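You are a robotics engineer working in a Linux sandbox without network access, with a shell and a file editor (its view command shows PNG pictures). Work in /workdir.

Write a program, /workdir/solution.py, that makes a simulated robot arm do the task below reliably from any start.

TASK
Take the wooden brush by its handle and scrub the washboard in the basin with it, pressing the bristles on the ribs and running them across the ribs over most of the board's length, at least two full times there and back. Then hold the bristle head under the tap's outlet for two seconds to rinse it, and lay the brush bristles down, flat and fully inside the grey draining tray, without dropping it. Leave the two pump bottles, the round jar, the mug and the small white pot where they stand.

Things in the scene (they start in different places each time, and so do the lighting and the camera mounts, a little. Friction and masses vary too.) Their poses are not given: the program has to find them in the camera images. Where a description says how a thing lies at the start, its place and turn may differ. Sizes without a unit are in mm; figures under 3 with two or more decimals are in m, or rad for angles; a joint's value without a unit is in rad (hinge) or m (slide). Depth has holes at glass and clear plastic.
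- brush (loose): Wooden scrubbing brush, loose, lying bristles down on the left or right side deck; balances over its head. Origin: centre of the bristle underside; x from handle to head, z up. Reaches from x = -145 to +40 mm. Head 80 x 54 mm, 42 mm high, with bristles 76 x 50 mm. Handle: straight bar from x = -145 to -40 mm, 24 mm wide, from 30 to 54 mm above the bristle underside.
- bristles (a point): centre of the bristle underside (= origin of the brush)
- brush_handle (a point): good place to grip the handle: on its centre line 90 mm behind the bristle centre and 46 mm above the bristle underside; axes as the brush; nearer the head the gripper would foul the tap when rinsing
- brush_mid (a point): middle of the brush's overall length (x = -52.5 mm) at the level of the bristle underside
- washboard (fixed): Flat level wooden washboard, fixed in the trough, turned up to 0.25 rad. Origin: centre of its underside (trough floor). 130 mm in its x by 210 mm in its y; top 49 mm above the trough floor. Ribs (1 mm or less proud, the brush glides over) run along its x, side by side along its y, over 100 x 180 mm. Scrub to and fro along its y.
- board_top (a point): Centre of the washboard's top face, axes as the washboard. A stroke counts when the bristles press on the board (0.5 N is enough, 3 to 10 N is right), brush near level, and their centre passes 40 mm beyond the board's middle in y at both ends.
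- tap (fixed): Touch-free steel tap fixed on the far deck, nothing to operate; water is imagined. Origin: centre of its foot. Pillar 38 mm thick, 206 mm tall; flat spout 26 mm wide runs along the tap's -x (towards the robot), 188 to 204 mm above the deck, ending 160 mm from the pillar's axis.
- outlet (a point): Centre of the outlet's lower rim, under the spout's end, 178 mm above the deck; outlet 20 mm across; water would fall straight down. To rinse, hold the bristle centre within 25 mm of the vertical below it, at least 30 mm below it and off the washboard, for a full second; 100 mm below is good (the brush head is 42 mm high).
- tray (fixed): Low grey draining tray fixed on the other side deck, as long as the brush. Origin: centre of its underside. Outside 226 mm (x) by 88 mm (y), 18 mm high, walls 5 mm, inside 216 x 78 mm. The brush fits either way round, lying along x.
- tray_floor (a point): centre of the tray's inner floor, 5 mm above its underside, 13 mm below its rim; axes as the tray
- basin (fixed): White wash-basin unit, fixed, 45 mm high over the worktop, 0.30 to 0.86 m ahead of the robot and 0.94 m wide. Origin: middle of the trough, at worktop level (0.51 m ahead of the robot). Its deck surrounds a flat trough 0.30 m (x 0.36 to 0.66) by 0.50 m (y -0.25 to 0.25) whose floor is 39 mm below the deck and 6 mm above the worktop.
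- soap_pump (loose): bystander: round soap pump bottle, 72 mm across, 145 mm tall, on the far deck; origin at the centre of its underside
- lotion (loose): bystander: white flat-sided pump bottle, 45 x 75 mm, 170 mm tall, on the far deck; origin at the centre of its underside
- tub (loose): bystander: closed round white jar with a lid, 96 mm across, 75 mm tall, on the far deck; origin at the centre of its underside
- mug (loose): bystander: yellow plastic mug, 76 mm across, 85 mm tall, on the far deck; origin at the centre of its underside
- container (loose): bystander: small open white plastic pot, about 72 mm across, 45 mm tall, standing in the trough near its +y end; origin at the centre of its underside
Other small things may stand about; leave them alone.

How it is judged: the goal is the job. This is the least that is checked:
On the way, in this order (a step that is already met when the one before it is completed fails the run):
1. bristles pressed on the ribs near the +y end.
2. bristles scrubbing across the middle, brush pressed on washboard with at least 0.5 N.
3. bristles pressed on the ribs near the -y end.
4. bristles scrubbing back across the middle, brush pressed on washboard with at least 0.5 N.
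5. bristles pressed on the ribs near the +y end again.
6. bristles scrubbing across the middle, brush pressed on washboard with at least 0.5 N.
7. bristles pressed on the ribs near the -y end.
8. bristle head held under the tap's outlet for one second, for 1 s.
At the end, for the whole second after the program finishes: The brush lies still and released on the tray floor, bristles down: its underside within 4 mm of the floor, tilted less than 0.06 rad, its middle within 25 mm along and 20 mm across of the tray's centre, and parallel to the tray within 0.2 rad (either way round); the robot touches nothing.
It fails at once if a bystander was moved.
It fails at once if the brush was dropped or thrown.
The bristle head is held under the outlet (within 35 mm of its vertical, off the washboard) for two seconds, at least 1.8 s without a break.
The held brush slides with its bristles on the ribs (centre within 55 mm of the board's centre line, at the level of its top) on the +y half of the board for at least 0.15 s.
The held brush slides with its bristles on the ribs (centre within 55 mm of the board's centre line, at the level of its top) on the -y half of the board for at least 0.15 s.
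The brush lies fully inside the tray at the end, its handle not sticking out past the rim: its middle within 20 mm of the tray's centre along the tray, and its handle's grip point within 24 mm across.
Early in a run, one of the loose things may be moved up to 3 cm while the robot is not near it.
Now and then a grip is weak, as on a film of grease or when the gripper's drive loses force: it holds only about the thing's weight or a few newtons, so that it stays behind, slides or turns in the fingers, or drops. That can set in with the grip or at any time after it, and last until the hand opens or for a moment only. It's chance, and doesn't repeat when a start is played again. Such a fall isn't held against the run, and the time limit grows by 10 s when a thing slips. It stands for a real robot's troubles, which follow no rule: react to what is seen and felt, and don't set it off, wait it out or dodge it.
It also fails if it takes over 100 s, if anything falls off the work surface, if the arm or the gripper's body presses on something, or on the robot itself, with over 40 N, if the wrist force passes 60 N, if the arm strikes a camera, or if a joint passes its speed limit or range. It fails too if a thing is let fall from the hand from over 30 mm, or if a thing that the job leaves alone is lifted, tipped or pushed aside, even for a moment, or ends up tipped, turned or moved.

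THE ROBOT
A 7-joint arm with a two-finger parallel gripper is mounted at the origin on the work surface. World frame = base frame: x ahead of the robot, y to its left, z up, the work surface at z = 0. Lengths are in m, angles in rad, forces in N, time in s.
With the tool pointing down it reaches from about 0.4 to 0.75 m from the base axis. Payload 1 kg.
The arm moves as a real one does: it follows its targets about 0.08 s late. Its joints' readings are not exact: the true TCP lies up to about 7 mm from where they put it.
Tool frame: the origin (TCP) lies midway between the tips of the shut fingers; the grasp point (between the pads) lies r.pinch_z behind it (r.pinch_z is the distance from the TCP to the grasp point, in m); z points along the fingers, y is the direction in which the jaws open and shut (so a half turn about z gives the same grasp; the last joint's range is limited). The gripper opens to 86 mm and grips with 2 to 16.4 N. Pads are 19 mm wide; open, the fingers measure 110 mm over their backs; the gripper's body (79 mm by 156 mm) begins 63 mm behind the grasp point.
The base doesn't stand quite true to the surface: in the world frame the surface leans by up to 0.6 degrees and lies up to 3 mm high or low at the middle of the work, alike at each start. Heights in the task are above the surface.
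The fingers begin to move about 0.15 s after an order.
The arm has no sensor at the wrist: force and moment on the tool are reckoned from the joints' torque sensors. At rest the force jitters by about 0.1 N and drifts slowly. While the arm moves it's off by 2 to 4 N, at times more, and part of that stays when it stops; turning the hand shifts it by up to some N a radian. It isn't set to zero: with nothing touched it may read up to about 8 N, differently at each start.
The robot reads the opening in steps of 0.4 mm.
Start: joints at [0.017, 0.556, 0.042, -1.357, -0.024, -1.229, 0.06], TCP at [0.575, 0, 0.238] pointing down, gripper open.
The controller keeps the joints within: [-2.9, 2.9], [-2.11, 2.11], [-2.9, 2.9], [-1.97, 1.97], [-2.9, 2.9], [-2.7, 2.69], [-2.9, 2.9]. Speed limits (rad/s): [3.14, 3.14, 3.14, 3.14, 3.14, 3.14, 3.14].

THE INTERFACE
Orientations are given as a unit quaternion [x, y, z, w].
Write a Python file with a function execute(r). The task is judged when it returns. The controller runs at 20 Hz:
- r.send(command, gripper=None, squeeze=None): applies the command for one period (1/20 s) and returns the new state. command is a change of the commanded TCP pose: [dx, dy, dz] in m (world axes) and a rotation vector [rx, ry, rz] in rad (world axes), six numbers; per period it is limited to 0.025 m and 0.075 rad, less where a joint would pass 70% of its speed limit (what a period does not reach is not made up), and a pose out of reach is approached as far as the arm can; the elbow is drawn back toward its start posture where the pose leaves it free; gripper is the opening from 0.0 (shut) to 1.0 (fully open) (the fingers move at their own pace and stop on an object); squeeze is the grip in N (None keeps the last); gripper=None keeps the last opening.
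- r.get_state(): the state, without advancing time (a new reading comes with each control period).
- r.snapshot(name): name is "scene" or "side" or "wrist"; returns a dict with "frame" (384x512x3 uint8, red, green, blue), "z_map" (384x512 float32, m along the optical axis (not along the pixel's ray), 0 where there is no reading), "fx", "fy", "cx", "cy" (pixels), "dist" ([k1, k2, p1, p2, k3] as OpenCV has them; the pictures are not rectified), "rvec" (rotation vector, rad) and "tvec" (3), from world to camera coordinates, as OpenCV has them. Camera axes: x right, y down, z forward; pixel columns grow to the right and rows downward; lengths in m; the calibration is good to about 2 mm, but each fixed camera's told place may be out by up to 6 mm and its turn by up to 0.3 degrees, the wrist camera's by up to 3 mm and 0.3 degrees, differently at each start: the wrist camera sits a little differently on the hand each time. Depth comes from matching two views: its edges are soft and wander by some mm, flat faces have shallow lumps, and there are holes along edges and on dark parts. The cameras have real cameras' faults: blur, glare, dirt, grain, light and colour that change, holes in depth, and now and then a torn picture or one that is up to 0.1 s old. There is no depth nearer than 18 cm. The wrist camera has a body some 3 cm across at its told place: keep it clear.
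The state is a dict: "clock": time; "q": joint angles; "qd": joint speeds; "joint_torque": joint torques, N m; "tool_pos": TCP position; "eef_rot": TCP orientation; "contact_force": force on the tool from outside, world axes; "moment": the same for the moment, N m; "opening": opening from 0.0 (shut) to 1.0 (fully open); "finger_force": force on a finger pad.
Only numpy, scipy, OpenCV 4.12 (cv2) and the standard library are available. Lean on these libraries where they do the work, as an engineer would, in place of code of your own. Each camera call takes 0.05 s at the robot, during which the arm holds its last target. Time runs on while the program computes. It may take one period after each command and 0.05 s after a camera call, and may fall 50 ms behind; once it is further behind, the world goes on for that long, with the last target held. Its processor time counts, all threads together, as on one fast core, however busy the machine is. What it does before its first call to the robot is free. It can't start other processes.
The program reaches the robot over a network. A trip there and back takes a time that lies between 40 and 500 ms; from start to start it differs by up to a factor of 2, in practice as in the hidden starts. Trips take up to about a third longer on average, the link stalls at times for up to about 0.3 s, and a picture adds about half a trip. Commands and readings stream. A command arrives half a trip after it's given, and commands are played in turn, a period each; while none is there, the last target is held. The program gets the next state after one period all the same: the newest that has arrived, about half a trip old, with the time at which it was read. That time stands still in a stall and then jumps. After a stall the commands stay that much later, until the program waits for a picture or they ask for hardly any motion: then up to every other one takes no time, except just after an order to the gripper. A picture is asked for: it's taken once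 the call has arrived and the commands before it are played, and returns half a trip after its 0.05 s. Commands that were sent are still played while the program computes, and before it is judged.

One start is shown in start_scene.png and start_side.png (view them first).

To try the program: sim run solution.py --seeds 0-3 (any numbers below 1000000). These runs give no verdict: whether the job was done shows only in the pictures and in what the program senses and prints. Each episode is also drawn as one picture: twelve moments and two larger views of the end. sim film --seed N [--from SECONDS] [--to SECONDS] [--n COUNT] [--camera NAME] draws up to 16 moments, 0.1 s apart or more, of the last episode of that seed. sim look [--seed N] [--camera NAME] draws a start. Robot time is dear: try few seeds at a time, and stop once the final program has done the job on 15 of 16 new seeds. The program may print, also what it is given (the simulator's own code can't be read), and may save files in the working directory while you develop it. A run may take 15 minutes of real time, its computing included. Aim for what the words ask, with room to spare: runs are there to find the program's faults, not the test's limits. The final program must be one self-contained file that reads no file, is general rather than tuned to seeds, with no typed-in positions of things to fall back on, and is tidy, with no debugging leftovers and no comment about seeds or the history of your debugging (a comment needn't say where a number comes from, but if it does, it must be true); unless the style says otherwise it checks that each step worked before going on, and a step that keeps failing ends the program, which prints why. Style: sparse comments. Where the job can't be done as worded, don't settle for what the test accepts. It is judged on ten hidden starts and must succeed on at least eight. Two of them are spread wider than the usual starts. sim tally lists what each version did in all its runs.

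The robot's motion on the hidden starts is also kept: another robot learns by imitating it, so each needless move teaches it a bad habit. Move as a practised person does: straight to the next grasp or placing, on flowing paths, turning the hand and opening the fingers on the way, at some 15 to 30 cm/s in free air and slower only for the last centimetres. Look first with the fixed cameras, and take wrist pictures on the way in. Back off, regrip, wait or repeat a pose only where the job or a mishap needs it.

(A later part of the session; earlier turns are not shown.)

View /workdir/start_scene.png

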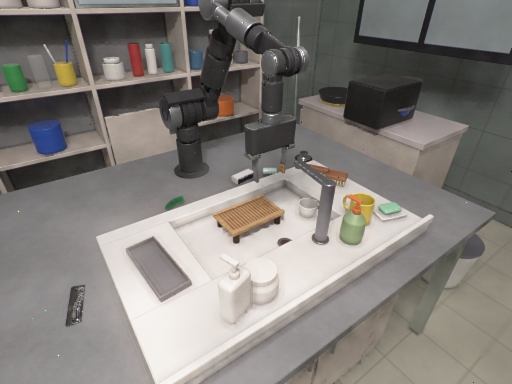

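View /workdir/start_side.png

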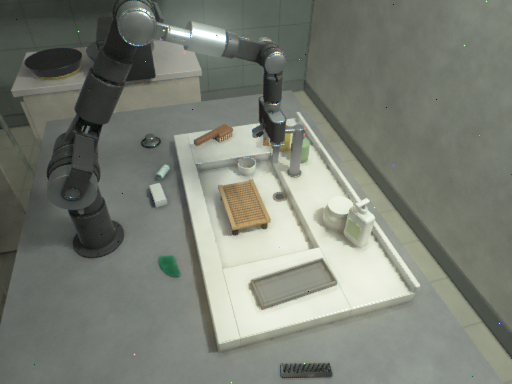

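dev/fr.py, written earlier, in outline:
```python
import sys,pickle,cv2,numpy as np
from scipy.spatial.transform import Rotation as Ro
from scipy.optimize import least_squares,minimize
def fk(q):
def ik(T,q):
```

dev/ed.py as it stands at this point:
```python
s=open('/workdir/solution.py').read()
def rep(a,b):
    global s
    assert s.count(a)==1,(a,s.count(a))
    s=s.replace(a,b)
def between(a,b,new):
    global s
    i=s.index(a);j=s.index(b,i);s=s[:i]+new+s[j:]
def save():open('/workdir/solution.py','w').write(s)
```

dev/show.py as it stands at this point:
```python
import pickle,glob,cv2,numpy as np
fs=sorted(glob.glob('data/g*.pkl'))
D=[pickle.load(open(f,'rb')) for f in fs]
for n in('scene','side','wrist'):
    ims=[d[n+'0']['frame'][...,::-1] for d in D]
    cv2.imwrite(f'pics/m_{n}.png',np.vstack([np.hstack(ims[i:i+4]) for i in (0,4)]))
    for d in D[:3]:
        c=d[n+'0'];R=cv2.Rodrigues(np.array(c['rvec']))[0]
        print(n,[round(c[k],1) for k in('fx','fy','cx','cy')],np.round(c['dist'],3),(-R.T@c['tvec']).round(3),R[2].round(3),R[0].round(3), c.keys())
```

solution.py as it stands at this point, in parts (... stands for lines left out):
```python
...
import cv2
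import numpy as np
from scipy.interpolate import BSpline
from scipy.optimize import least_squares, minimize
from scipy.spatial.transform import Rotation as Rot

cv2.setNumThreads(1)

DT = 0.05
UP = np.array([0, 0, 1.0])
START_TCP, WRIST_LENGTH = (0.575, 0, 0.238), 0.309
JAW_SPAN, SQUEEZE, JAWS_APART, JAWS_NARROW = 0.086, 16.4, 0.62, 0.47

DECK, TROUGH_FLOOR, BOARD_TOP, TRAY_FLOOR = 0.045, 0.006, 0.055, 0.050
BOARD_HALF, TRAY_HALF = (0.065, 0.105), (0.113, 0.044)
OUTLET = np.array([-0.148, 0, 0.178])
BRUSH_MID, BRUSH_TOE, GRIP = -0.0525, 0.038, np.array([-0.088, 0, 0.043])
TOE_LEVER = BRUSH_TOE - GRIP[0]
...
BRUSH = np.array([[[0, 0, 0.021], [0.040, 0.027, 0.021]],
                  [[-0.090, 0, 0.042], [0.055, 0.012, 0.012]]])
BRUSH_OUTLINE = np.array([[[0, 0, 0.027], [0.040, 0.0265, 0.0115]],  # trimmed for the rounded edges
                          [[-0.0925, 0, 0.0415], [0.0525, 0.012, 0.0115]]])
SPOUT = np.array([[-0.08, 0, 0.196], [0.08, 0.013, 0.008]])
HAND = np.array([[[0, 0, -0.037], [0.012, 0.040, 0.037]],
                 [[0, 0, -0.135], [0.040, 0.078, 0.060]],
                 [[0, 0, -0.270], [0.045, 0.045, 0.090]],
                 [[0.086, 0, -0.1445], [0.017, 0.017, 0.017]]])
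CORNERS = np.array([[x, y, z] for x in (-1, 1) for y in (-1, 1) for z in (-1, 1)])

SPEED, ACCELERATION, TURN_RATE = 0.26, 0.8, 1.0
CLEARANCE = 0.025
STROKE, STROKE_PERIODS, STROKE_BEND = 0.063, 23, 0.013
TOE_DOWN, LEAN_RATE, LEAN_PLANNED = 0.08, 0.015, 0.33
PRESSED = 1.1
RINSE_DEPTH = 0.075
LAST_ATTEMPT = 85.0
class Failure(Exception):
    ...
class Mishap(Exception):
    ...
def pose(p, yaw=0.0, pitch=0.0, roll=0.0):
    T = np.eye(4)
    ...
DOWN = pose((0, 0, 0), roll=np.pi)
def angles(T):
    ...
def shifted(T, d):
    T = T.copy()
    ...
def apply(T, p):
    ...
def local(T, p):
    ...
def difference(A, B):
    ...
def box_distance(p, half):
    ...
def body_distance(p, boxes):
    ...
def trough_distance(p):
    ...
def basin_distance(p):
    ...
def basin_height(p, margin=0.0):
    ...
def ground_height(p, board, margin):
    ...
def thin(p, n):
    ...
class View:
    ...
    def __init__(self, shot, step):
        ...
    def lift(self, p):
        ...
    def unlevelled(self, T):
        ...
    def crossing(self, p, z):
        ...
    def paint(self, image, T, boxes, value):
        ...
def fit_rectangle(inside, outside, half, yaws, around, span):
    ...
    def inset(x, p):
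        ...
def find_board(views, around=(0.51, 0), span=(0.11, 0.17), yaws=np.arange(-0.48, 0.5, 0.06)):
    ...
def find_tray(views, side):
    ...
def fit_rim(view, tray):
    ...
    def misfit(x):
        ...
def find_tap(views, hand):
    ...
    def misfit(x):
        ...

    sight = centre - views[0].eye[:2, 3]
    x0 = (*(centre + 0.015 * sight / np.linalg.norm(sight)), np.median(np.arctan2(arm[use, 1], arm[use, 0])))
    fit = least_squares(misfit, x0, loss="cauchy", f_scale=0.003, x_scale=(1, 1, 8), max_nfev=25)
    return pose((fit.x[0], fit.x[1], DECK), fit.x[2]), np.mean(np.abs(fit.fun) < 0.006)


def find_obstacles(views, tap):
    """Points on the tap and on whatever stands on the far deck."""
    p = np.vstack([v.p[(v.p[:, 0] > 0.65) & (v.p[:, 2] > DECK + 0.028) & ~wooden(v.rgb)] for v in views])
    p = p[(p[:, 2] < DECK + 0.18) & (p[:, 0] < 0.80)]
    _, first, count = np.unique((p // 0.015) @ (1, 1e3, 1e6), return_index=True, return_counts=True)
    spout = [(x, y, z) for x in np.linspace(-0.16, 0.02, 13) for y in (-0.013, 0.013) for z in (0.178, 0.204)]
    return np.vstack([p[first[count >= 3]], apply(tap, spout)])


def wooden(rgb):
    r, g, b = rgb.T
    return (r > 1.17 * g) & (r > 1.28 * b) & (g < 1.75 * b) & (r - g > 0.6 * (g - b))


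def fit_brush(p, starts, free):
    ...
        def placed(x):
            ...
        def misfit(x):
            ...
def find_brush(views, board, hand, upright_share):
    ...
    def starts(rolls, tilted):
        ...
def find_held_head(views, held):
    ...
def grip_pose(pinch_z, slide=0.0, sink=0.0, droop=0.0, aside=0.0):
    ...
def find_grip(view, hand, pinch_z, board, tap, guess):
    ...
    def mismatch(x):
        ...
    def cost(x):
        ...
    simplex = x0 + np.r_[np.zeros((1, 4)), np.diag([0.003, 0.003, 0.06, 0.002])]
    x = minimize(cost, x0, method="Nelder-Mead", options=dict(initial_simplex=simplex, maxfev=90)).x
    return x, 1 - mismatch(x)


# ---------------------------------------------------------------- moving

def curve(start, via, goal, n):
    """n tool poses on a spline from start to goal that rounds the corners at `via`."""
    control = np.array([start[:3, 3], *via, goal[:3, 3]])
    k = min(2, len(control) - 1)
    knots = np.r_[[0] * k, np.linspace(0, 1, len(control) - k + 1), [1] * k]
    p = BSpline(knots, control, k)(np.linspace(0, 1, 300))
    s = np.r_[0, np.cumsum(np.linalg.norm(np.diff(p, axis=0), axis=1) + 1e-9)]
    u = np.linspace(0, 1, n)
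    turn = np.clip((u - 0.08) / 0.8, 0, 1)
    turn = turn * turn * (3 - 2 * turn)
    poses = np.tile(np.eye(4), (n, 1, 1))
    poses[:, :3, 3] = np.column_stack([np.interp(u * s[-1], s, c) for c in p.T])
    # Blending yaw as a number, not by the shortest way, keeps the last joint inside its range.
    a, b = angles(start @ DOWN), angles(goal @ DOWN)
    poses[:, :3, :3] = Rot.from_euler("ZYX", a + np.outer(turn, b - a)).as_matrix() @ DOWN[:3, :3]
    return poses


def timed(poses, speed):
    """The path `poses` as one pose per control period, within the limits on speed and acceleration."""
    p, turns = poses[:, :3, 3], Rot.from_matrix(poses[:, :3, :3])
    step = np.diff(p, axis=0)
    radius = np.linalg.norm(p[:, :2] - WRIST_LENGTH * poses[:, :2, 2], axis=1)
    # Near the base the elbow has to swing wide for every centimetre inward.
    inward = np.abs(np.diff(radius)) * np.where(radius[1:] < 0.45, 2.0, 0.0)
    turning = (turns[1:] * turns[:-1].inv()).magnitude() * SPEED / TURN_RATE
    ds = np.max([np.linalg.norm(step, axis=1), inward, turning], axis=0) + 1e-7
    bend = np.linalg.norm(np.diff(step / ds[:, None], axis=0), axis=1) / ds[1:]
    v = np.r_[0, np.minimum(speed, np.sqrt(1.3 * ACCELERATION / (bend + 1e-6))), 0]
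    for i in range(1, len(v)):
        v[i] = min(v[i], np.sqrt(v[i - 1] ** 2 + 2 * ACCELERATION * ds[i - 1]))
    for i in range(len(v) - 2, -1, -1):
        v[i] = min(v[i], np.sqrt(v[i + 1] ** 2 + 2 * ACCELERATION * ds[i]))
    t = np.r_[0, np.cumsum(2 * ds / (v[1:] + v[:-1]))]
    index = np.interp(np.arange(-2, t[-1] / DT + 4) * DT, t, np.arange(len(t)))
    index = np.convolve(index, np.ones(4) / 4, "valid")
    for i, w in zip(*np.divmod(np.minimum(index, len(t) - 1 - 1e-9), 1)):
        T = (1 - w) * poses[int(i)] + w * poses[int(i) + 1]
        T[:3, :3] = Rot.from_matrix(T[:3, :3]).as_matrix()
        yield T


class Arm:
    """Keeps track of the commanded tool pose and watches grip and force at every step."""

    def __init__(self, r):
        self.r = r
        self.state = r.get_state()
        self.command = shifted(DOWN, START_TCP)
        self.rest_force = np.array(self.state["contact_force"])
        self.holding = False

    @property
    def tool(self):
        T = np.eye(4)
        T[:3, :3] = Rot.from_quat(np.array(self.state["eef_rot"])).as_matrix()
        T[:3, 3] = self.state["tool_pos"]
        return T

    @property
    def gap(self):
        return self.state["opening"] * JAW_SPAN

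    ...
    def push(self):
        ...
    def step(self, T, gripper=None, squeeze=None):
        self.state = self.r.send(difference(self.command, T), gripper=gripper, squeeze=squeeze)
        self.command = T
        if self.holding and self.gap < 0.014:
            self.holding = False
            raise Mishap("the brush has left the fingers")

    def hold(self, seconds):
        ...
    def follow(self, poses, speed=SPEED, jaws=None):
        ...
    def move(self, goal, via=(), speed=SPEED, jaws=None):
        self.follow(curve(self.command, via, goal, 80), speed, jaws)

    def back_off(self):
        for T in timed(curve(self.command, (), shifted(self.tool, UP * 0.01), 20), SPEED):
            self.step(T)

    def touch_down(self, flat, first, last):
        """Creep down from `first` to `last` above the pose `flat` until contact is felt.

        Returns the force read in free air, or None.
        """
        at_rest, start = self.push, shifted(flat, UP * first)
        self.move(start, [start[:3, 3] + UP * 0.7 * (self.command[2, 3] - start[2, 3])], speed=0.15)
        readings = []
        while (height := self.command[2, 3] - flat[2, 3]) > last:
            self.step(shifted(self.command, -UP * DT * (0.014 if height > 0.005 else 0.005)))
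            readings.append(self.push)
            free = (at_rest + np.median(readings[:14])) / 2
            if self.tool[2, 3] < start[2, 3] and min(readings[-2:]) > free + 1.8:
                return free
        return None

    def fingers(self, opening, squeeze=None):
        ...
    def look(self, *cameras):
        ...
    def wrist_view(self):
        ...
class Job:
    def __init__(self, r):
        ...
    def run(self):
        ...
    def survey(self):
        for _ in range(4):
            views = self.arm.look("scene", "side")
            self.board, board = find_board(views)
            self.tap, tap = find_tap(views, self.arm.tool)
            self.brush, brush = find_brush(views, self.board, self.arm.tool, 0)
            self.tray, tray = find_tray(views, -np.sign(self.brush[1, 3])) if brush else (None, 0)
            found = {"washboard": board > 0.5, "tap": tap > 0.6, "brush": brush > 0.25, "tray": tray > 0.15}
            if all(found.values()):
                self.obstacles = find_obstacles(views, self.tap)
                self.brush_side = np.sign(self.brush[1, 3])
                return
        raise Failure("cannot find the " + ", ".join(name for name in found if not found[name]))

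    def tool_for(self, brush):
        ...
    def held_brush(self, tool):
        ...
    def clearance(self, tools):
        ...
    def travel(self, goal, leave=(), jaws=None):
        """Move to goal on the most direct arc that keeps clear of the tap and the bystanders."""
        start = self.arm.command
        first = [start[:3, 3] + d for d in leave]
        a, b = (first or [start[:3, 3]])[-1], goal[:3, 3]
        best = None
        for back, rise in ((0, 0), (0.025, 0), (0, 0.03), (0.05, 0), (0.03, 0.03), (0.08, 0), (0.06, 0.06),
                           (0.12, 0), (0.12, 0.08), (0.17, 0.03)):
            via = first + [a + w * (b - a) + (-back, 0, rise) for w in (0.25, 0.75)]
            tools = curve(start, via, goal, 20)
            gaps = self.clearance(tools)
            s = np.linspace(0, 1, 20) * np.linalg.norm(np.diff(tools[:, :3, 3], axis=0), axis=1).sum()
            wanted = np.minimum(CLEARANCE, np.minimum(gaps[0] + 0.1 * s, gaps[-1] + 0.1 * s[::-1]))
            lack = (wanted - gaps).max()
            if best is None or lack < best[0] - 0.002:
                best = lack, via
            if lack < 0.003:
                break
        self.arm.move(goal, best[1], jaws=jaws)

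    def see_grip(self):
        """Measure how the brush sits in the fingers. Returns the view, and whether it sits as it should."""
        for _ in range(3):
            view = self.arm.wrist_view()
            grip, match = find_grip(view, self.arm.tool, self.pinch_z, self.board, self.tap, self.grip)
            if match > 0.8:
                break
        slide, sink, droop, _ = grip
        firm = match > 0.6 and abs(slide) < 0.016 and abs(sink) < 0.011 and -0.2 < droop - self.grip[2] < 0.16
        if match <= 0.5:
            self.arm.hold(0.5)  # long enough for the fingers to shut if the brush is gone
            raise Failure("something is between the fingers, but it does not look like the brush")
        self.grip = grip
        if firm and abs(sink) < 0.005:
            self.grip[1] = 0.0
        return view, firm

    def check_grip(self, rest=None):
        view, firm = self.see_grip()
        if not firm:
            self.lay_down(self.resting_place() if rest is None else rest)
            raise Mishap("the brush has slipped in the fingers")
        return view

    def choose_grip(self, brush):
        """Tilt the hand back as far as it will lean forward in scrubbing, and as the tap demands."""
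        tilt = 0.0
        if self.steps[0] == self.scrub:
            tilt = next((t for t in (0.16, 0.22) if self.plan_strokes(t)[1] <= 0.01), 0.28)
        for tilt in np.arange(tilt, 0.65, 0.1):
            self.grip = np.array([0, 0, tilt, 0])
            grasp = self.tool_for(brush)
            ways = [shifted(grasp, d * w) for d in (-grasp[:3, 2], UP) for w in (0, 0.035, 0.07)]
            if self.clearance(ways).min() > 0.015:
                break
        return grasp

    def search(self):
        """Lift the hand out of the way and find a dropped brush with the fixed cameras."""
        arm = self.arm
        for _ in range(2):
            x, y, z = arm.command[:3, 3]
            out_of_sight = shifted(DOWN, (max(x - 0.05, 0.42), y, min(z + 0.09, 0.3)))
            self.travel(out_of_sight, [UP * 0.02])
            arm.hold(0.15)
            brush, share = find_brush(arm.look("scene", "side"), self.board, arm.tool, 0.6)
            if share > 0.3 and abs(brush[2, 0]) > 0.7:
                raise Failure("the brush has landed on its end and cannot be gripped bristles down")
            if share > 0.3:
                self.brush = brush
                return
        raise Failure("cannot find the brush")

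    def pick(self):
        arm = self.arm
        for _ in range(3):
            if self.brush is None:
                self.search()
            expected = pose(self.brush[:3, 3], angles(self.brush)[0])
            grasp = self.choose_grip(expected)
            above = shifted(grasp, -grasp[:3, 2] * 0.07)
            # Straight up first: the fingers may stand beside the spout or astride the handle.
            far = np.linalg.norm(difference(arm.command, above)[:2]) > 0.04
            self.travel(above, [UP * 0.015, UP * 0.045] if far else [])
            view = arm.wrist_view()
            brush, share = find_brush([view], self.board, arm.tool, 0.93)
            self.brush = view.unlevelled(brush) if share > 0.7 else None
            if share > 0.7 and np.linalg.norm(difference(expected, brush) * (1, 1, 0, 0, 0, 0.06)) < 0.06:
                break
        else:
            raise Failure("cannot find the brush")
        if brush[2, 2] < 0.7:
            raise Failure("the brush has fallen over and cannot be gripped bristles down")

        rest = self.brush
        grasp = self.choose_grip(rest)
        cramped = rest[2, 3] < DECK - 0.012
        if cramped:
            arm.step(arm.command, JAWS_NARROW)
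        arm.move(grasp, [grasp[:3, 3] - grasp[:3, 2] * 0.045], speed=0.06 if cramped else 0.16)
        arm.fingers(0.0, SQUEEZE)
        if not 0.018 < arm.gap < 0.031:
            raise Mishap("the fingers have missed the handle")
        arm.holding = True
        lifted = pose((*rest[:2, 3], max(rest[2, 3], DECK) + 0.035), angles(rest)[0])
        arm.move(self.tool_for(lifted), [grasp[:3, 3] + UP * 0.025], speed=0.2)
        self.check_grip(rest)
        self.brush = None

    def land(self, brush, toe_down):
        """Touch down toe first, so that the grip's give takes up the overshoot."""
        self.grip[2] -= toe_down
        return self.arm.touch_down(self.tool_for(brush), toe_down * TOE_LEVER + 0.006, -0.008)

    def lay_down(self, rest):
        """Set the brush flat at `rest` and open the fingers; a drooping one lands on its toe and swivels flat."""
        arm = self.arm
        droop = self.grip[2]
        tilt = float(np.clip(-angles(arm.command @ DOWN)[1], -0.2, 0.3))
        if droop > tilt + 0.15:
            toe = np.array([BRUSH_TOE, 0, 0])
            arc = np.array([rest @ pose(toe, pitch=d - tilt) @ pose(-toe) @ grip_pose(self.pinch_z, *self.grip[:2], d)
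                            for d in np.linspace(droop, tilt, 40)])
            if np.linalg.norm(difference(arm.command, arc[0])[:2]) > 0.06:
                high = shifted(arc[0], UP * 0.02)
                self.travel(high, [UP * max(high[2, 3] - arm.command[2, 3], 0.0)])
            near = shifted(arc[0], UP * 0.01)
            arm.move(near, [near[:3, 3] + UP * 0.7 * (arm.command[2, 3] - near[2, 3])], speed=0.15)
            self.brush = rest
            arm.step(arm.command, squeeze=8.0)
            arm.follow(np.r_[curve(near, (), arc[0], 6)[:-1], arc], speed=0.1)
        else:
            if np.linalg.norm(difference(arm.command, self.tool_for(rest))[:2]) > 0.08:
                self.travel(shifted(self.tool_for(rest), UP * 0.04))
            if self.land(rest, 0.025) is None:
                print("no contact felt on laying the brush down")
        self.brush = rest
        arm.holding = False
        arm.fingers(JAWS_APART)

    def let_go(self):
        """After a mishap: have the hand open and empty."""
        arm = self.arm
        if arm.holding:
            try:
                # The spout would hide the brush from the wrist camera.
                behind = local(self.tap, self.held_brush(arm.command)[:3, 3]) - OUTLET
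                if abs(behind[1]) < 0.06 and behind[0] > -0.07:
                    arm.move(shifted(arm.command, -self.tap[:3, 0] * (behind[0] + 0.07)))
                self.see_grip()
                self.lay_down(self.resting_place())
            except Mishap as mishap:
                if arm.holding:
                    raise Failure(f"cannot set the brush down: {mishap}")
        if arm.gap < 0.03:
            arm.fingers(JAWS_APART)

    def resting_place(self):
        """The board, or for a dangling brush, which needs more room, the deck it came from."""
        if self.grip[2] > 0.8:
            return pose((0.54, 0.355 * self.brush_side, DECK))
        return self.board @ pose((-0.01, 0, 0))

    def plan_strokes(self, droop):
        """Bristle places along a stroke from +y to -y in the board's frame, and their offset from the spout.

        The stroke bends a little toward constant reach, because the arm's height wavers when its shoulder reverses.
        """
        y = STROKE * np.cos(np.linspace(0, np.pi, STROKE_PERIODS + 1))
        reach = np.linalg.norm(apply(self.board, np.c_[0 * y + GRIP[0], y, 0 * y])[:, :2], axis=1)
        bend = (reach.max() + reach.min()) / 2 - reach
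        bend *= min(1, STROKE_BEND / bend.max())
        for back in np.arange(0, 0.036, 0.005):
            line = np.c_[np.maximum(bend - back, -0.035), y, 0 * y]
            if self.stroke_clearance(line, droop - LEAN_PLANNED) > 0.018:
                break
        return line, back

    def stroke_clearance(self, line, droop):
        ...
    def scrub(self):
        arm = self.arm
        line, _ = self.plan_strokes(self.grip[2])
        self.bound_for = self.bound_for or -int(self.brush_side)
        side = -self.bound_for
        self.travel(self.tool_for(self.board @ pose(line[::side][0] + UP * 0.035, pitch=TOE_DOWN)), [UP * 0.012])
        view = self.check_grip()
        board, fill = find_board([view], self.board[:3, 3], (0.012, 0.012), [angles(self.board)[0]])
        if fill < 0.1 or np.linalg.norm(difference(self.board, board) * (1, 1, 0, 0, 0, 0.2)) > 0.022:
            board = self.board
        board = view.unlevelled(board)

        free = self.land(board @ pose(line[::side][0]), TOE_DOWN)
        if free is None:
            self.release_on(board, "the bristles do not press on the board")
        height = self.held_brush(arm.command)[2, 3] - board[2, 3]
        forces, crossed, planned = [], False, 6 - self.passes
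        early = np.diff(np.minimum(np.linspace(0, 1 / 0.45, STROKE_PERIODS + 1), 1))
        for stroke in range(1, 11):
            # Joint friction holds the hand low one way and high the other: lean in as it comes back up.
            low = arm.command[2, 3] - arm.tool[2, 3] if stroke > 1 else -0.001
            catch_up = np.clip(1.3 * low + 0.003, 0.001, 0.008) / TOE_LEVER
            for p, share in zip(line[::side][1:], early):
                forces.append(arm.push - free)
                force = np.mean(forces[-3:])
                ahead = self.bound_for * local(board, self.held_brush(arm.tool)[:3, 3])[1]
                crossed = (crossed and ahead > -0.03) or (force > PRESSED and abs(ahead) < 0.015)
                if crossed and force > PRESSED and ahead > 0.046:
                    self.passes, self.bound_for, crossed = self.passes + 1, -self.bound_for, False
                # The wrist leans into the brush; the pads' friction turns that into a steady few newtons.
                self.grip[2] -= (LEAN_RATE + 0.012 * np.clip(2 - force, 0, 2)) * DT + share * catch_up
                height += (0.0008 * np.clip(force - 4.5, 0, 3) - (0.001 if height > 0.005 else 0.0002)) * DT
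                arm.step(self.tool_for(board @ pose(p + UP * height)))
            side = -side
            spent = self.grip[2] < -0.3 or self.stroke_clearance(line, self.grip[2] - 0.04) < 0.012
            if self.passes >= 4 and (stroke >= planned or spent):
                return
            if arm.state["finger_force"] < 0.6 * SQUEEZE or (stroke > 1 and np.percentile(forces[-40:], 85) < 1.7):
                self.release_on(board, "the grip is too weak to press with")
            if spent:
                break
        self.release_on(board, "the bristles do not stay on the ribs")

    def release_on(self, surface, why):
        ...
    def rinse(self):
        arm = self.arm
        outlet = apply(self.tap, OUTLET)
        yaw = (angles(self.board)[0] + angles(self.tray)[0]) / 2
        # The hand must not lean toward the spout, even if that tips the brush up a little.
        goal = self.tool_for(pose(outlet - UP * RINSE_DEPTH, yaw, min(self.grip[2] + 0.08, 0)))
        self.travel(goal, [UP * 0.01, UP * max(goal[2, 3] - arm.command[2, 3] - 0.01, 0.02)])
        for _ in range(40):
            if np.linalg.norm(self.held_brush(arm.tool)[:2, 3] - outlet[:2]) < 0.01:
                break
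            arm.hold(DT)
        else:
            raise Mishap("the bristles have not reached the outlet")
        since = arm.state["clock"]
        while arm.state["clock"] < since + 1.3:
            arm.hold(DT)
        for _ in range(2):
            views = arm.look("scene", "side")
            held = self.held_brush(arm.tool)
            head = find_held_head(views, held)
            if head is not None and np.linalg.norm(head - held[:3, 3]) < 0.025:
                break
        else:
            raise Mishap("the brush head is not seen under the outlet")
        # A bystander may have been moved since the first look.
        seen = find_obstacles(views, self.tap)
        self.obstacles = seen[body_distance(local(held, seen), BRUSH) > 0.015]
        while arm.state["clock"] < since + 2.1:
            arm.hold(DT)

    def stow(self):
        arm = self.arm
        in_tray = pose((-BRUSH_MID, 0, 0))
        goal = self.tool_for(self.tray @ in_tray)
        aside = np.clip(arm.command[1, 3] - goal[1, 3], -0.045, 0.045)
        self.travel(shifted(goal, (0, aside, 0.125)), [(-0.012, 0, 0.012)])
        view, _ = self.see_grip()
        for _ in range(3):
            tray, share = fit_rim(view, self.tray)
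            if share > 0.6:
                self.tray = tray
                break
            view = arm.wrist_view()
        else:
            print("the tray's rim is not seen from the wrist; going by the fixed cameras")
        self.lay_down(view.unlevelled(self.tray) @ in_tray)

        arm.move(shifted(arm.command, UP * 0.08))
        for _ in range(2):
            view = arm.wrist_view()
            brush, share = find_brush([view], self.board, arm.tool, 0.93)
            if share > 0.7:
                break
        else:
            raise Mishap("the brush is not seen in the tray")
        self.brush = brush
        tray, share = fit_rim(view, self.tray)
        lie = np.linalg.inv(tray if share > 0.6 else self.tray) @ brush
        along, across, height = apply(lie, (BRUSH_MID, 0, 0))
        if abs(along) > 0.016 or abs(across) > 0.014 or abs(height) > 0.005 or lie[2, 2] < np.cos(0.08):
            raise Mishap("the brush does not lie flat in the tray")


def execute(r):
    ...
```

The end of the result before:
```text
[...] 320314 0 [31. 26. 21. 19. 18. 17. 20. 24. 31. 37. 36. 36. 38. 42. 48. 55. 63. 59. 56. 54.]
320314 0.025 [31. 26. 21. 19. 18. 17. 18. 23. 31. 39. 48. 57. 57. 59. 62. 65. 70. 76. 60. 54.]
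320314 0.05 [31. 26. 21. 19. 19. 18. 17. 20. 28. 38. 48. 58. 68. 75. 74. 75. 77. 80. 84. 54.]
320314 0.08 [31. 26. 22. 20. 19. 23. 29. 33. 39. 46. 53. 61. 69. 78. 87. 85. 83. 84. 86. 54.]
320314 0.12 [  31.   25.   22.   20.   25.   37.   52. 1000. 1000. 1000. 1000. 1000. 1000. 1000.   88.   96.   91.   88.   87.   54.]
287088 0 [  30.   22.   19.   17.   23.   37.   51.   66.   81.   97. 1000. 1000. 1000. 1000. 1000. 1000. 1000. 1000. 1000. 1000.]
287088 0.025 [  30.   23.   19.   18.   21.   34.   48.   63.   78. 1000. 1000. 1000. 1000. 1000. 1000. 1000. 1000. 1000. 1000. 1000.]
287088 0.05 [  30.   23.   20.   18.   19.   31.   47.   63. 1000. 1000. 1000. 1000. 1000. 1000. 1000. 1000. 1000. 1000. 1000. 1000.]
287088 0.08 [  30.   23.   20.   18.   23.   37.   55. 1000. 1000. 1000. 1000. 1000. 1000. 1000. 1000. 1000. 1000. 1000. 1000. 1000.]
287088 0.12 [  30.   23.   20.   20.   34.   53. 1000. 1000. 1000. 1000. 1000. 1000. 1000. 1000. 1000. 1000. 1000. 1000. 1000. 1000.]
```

```bash
cd /workdir; python3 - <<'E'
import sys;sys.path[:0]=['.','dev']
from solution import *
from fr import fk
for pitch in(0,-.1,-.2):
  for z in(.09,.125):
    q=np.array([.72,.72,-.97,-1.97,.78,-.89,-.68]);out=[]
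    for x in np.arange(.40,.29,-.01):
        T=pose((x,0,z),0,pitch)@DOWN
        def f(v):
            p,R,J=fk(np.r_[v[:3],-1.97,v[3:]]);return np.r_[p-T[:3,3],cv2.Rodrigues(R@T[:3,:3].T)[0].ravel()*.3]
        o=least_squares(f,np.r_[q[:3],q[4:]]);q=np.r_[o.x[:3],-1.97,o.x[3:]];out.append('%.2f:%s'%(x,'%.2f'%q[2] if o.cost<1e-9 else 'x'))
    print(pitch,z,' '.join(out))
E
```

```text
0 0.09 0.40:-0.37 0.39:-0.47 0.38:-0.57 0.37:-0.68 0.36:-0.80 0.35:-0.95 0.34:-1.17 0.33:x 0.32:x 0.31:x 0.30:x 0.29:x
0 0.125 0.40:-0.28 0.39:-0.38 0.38:-0.48 0.37:-0.59 0.36:-0.71 0.35:-0.83 0.34:-0.98 0.33:-1.17 0.32:x 0.31:x 0.30:x 0.29:x
-0.1 0.09 0.40:-0.66 0.39:-0.78 0.38:-0.93 0.37:-1.14 0.36:x 0.35:x 0.34:x 0.33:x 0.32:x 0.31:x 0.30:x 0.29:x
-0.1 0.125 0.40:-0.58 0.39:-0.69 0.38:-0.81 0.37:-0.95 0.36:-1.14 0.35:x 0.34:x 0.33:x 0.32:x 0.31:x 0.30:x 0.29:x
-0.2 0.09 0.40:-1.13 0.39:x 0.38:x 0.37:x 0.36:x 0.35:x 0.34:x 0.33:x 0.32:x 0.31:x 0.30:x 0.29:x
-0.2 0.125 0.40:-0.94 0.39:-1.13 0.38:x 0.37:x 0.36:x 0.35:x 0.34:x 0.33:x 0.32:x 0.31:x 0.30:x 0.29:x
```

```bash
cd /workdir; python3 - <<'E'
import sys;sys.path.insert(0,'dev')
from ed import *
rep("(r > 1.17 * g) & (r > 1.28 * b)","(r > 1.1 * g) & (r > 1.2 * b)")
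rep("START_TCP, WRIST_LENGTH = (0.575, 0, 0.238), 0.309","START_TCP = (0.575, 0, 0.238)\nWRIST_LENGTH, WRIST_NEAREST = 0.309, 0.355")
rep('''def curve(start''','''def wrist_radius(tools):
    tools = np.asarray(tools)
    return np.linalg.norm(tools[..., :2, 3] - WRIST_LENGTH * tools[..., :2, 2], axis=-1)


def curve(start''')
between("    radius = np.linalg.norm(p[:, :2] - WRIST","    bend = np.linalg","""    radius = wrist_radius(poses)
    # Near the base the elbow has to swing wide for every centimetre inward.
    inward = np.diff(radius) * np.clip((0.48 - radius[1:]) / 0.025, 0, 1.8)
    turning = (turns[1:] * turns[:-1].inv()).magnitude() * SPEED / TURN_RATE
    ds = np.linalg.norm(np.c_[step, inward, turning], axis=1) + 1e-7
""")
rep("SPEED, ACCELERATION, TURN_RATE = 0.26, 0.8, 1.0","SPEED, ACCELERATION, TURN_RATE = 0.28, 0.8, 1.1")
rep("self.gap < 0.014:","self.gap < 0.018:")
rep("self.arm.hold(0.5)  # long","self.arm.hold(1.0)  # long")
# obstacles without the brush
rep("def find_obstacles(views, tap):","def find_obstacles(views, tap, brush):")
rep("p = p[(p[:, 2] < DECK + 0.18) & (p[:, 0] < 0.80)]","p = p[(p[:, 2] < DECK + 0.18) & (p[:, 0] < 0.80) & (body_distance(local(brush, p), BRUSH) > 0.015)]")
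rep("self.obstacles = find_obstacles(views, self.tap)\n","self.obstacles = find_obstacles(views, self.tap, self.brush)\n")
# travel
rep('''            lack = (wanted - gaps).max()
            if best is None or lack < best[0] - 0.002:
                best = lack, via
''','''            lack = (wanted - gaps).max()
            cost = lack + 0.06 * (back + rise) + 0.5 * max(WRIST_NEAREST - wrist_radius(tools).min(), 0)
            if best is None or cost < best[0]:
                best = cost, via
''')
between("    def choose_grip(","    def search(",'''    def choose_grip(self, brush):
        """Tilt the hand back to allow for its lean in scrubbing, as far as the tap demands and the reach permits."""
        wish, most = 0.0, 0.6
        if self.steps[0] == self.scrub:
            self.grip = np.zeros(4)
            wish = next((t for t in (0.16, 0.22) if self.plan_strokes(t - LEAN_PLANNED)[1] <= 0.01), 0.28)
            handles = apply(self.board, self.plan_strokes(wish - LEAN_PLANNED)[0] + GRIP)
            spare = np.linalg.norm(handles[:, :2], axis=1).min() - WRIST_NEAREST
            wish = min(wish, TOE_DOWN + spare / WRIST_LENGTH)

        def cost(tilt):
            grasp = brush @ grip_pose(self.pinch_z, droop=tilt)
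            ways = [shifted(grasp, d * w) for d in (-grasp[:3, 2], UP) for w in (0.0, 0.035, 0.07)]
            return (max(0.015 - self.clearance(ways).min(), 0) + max(WRIST_NEAREST - 0.01 - wrist_radius(grasp), 0)
                    + 0.01 * abs(tilt - wish))

        self.grip = np.array([0, 0, min(wish + np.arange(-3, 6) * 0.08, key=cost) if cost(wish) else wish, 0])
        return self.tool_for(brush)

''')
rep("wish, most = 0.0, 0.6","wish = 0.0")
rep("def plan_strokes(self, droop):","def plan_strokes(self, final_droop):")
rep("self.stroke_clearance(line, droop - LEAN_PLANNED) > 0.018","self.stroke_clearance(line, final_droop) > 0.018")
rep("line, _ = self.plan_strokes(self.grip[2])","line, _ = self.plan_strokes(self.grip[2] - LEAN_PLANNED)")
rep("        return self.board @ pose((-0.01, 0, 0))\n","        back = self.plan_strokes(min(self.grip[2], self.arm.tilt) - 0.04)[1]\n        return self.board @ pose((-min(back, 0.025), 0, 0))\n")
rep("tilt = float(np.clip(-angles(arm.command @ DOWN)[1], -0.2, 0.3))","tilt = np.clip(arm.tilt, -0.2, 0.3)")
rep('''    @property
    def gap(self):''','''    @property
    def tilt(self):
        """How far the hand is told to lean back, away from the brush head."""
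        return -angles(self.command @ DOWN)[1]

    @property
    def gap(self):''')
rep("spent = self.grip[2] < -0.3 or","spent = self.grip[2] < -0.36 or")
# landing
rep("def touch_down(self, flat, first, last):",'def touch_down(self, flat, first, last, gently):')
rep("speed=0.15)\n        readings","speed=0.2)\n        readings")
rep("(0.014 if height > 0.005 else 0.005)","(0.005 if gently and height < 0.005 else 0.014)")
rep("def land(self, brush, toe_down):","def land(self, brush, toe_down, gently=False):");rep("+ 0.006, -0.008)","+ 0.006, -0.008, gently)")
rep("pose(line[::side][0]), TOE_DOWN)","pose(line[::side][0]), TOE_DOWN, gently=True)")
rep('''        else:
            if np.linalg.norm(difference(arm.command, self.tool_for(rest))''','''        else:
            self.grip[2] = max(droop, -0.2)  # a brush tipped further up settles flat as the fingers open
            if np.linalg.norm(difference(arm.command, self.tool_for(rest))''')
rep('''            if self.land(rest, 0.025) is None:
                print("no contact felt on laying the brush down")
''','''            self.land(rest, 0.035)
''')
between("                # The spout would hide","                self.see_grip()","                self.leave_spout()\n")
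rep('''    def let_go(self):''','''    def leave_spout(self):
        """Back away from the spout if it hides the brush from the wrist camera."""
        x, y, _ = local(self.tap, self.held_brush(self.arm.command)[:3, 3]) - OUTLET
        if abs(y) < 0.06 and x > -0.07:
            self.arm.move(shifted(self.arm.command, -self.tap[:3, 0] * (x + 0.07)))

    def let_go(self):''')
between("        while arm.state[\"clock\"] < since + 1.3:","    def stow(",'''        while arm.state["clock"] < since + 1.2:
            arm.hold(DT)
        views = arm.look("scene", "side")
        held = self.held_brush(arm.tool)
        head = find_held_head(views, held)
        # A bystander may have been moved since the first look.
        self.obstacles = find_obstacles(views, self.tap, held)
        while arm.state["clock"] < since + 2.1:
            arm.hold(DT)
        if head is None or np.linalg.norm(head - held[:3, 3]) > 0.025:
            self.leave_spout()
            self.check_grip()

''')
rep('''        self.travel(shifted(goal, (0, aside, 0.125)), [(-0.012, 0, 0.012)])''','''        # Level until clear of the spout, and high enough for a dangling brush to pass over the deck.
        under_spout = abs(aside) > 0.04 and arm.command[2, 3] > OUTLET[2] - 0.02
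        self.travel(shifted(goal, (0, aside, 0.125)), [(0, -aside, 0.003)] if under_spout else [])''')
rep('''        under_spout = abs(aside) > 0.04 and arm.command[2, 3] > OUTLET[2] - 0.02
''','')
rep("[(0, -aside, 0.003)] if under_spout else [])","[(0, -aside, 0.003)])")
save()
E
sed -i "s/def _scrub/def _scrub/" dev/x_scrub.py; cat > dev/t5.py <<'E'
import sys,time,pickle,glob; sys.path.insert(0,'.')
from solution import *
np.set_printoptions(precision=3,suppress=True,linewidth=200)
class R:
    pinch_z=.0115
    def __init__(s,d):s.d=d
    def get_state(s):return s.d['state']
    def snapshot(s,n):return s.d[n+'0']
for fn in sorted(glob.glob('data/g*.pkl')):
    j=Job(R(pickle.load(open(fn,'rb'))));j.survey();b0=j.board.copy();o=[]
    for dx in(0,-.025,.02):
        j.board=shifted(b0,(dx,0,0));t=time.process_time();j.choose_grip(j.brush);line,back=j.plan_strokes(j.grip[2]-LEAN_PLANNED)
        w=wrist_radius([j.tool_for(j.board@pose(p,pitch=TOE_DOWN)) for p in line]).min()
        o.append('x %.3f tilt %.2f back %.3f clear %2.0f wrist %.3f %2.0fms'%(j.board[0,3],j.grip[2],back,1e3*j.stroke_clearance(line,j.grip[2]-LEAN_PLANNED),w,1e3*(time.process_time()-t)))
    print(' | '.join(o),j.brush[:2,3],round(angles(j.brush)[0],2))
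E
python3 dev/t5.py
```

```text
x 0.473 tilt 0.16 back 0.000 clear 45 wrist 0.372  4ms | x 0.448 tilt 0.12 back 0.000 clear 1000 wrist 0.359  4ms | x 0.493 tilt 0.16 back 0.000 clear 32 wrist 0.391  4ms [ 0.477 -0.369] -0.25
x 0.562 tilt 0.28 back 0.020 clear 23 wrist 0.403 18ms | x 0.537 tilt 0.16 back 0.010 clear 21 wrist 0.423  8ms | x 0.582 tilt 0.28 back 0.035 clear 18 wrist 0.409 19ms [0.57  0.373] -0.0
x 0.471 tilt 0.16 back 0.000 clear 49 wrist 0.376  4ms | x 0.446 tilt 0.13 back 0.000 clear 1000 wrist 0.359  4ms | x 0.491 tilt 0.16 back 0.000 clear 29 wrist 0.395  4ms [ 0.515 -0.431] -0.15
x 0.540 tilt 0.16 back 0.000 clear 19 wrist 0.439  4ms | x 0.515 tilt 0.16 back 0.000 clear 39 wrist 0.414  4ms | x 0.560 tilt 0.22 back 0.005 clear 18 wrist 0.437  9ms [ 0.502 -0.389] -0.15
x 0.471 tilt 0.16 back 0.000 clear 44 wrist 0.366  3ms | x 0.446 tilt 0.10 back 0.000 clear 1000 wrist 0.359  2ms | x 0.491 tilt 0.16 back 0.000 clear 25 wrist 0.385  2ms [0.4   0.326] 0.26
x 0.503 tilt 0.16 back 0.000 clear 1000 wrist 0.408  4ms | x 0.478 tilt 0.16 back 0.000 clear 1000 wrist 0.384  4ms | x 0.523 tilt 0.16 back 0.000 clear 73 wrist 0.428  4ms [0.502 0.41 ] 0.13
x 0.520 tilt 0.16 back 0.000 clear 28 wrist 0.414  4ms | x 0.495 tilt 0.16 back 0.000 clear 53 wrist 0.389  3ms | x 0.540 tilt 0.16 back 0.010 clear 19 wrist 0.424  7ms [0.606 0.347] 0.0
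x 0.472 tilt 0.16 back 0.000 clear 30 wrist 0.364  4ms | x 0.447 tilt 0.09 back 0.000 clear 47 wrist 0.359 12ms | x 0.492 tilt 0.16 back 0.010 clear 20 wrist 0.374 24ms [ 0.5   -0.313] 0.05
x 0.541 tilt 0.16 back 0.000 clear 54 wrist 0.442  5ms | x 0.516 tilt 0.16 back 0.000 clear 77 wrist 0.418  4ms | x 0.561 tilt 0.16 back 0.000 clear 34 wrist 0.462  4ms [0.583 0.298] -0.03
x 0.498 tilt 0.16 back 0.000 clear 1000 wrist 0.398 15ms | x 0.473 tilt 0.16 back 0.000 clear 1000 wrist 0.373 16ms | x 0.518 tilt 0.16 back 0.000 clear 50 wrist 0.418 10ms [ 0.571 -0.378] -0.59
x 0.471 tilt 0.16 back 0.000 clear 69 wrist 0.379 13ms | x 0.446 tilt 0.15 back 0.000 clear 1000 wrist 0.359  3ms | x 0.491 tilt 0.16 back 0.000 clear 58 wrist 0.398  3ms [0.505 0.295] 0.03
x 0.521 tilt 0.16 back 0.010 clear 21 wrist 0.407 20ms | x 0.496 tilt 0.16 back 0.000 clear 36 wrist 0.392  3ms | x 0.541 tilt 0.28 back 0.010 clear 18 wrist 0.392 10ms [0.495 0.403] 0.11
x 0.499 tilt 0.22 back 0.005 clear 19 wrist 0.374 19ms | x 0.474 tilt 0.16 back 0.000 clear 30 wrist 0.372 11ms | x 0.519 tilt 0.28 back 0.020 clear 22 wrist 0.361 35ms [ 0.475 -0.417] -0.08
x 0.533 tilt 0.16 back 0.000 clear 21 wrist 0.429 16ms | x 0.508 tilt 0.16 back 0.000 clear 45 wrist 0.405 11ms | x 0.553 tilt 0.22 back 0.010 clear 20 wrist 0.422 11ms [ 0.493 -0.356] 0.28
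x 0.552 tilt 0.28 back 0.005 clear 19 wrist 0.409  8ms | x 0.527 tilt 0.16 back 0.000 clear 23 wrist 0.424  3ms | x 0.572 tilt 0.28 back 0.025 clear 19 wrist 0.409 14ms [0.638 0.328] 0.0
x 0.552 tilt 0.16 back 0.000 clear 20 wrist 0.446 11ms | x 0.527 tilt 0.16 back 0.000 clear 45 wrist 0.421 11ms | x 0.572 tilt 0.22 back 0.010 clear 19 wrist 0.439 14ms [0.432 0.348] -0.03
x 0.538 tilt 0.16 back 0.010 clear 20 wrist 0.425 13ms | x 0.513 tilt 0.16 back 0.000 clear 34 wrist 0.411 11ms | x 0.558 tilt 0.28 back 0.015 clear 22 wrist 0.405 36ms [ 0.52  -0.393] 0.17
x 0.560 tilt 0.22 back 0.010 clear 19 wrist 0.439  7ms | x 0.535 tilt 0.16 back 0.000 clear 25 wrist 0.442  3ms | x 0.580 tilt 0.28 back 0.020 clear 18 wrist 0.430 11ms [0.6   0.331] -0.33
x 0.512 tilt 0.16 back 0.000 clear 48 wrist 0.412 15ms | x 0.487 tilt 0.16 back 0.000 clear 1000 wrist 0.387 14ms | x 0.532 tilt 0.16 back 0.000 clear 29 wrist 0.431  6ms [0.504 0.362] -0.02
x 0.527 tilt 0.16 back 0.000 clear 37 wrist 0.426 13ms | x 0.502 tilt 0.16 back 0.000 clear 1000 wrist 0.401  2ms | x 0.547 tilt 0.16 back 0.005 clear 22 wrist 0.441 12ms [ 0.468 -0.293] 0.29
x 0.498 tilt 0.16 back 0.005 clear 21 wrist 0.390  6ms | x 0.473 tilt 0.16 back 0.000 clear 40 wrist 0.370  4ms | x 0.518 tilt 0.28 back 0.005 clear 19 wrist 0.377 10ms [0.481 0.408] 0.38
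x 0.539 tilt 0.16 back 0.000 clear 55 wrist 0.437 12ms | x 0.514 tilt 0.16 back 0.000 clear 80 wrist 0.413 10ms | x 0.559 tilt 0.16 back 0.000 clear 36 wrist 0.457  4ms [ 0.563 -0.327] 0.07
x 0.523 tilt 0.16 back 0.000 clear 74 wrist 0.420  4ms | x 0.498 tilt 0.16 back 0.000 clear 1000 wrist 0.396  4ms | x 0.543 tilt 0.16 back 0.000 clear 71 wrist 0.440  4ms [0.543 0.36 ] -0.38
x 0.507 tilt 0.16 back 0.000 clear 21 wrist 0.411  5ms | x 0.482 tilt 0.16 back 0.000 clear 43 wrist 0.387  5ms | x 0.527 tilt 0.22 back 0.010 clear 19 wrist 0.403 12ms [ 0.639 -0.315] 0.11
```

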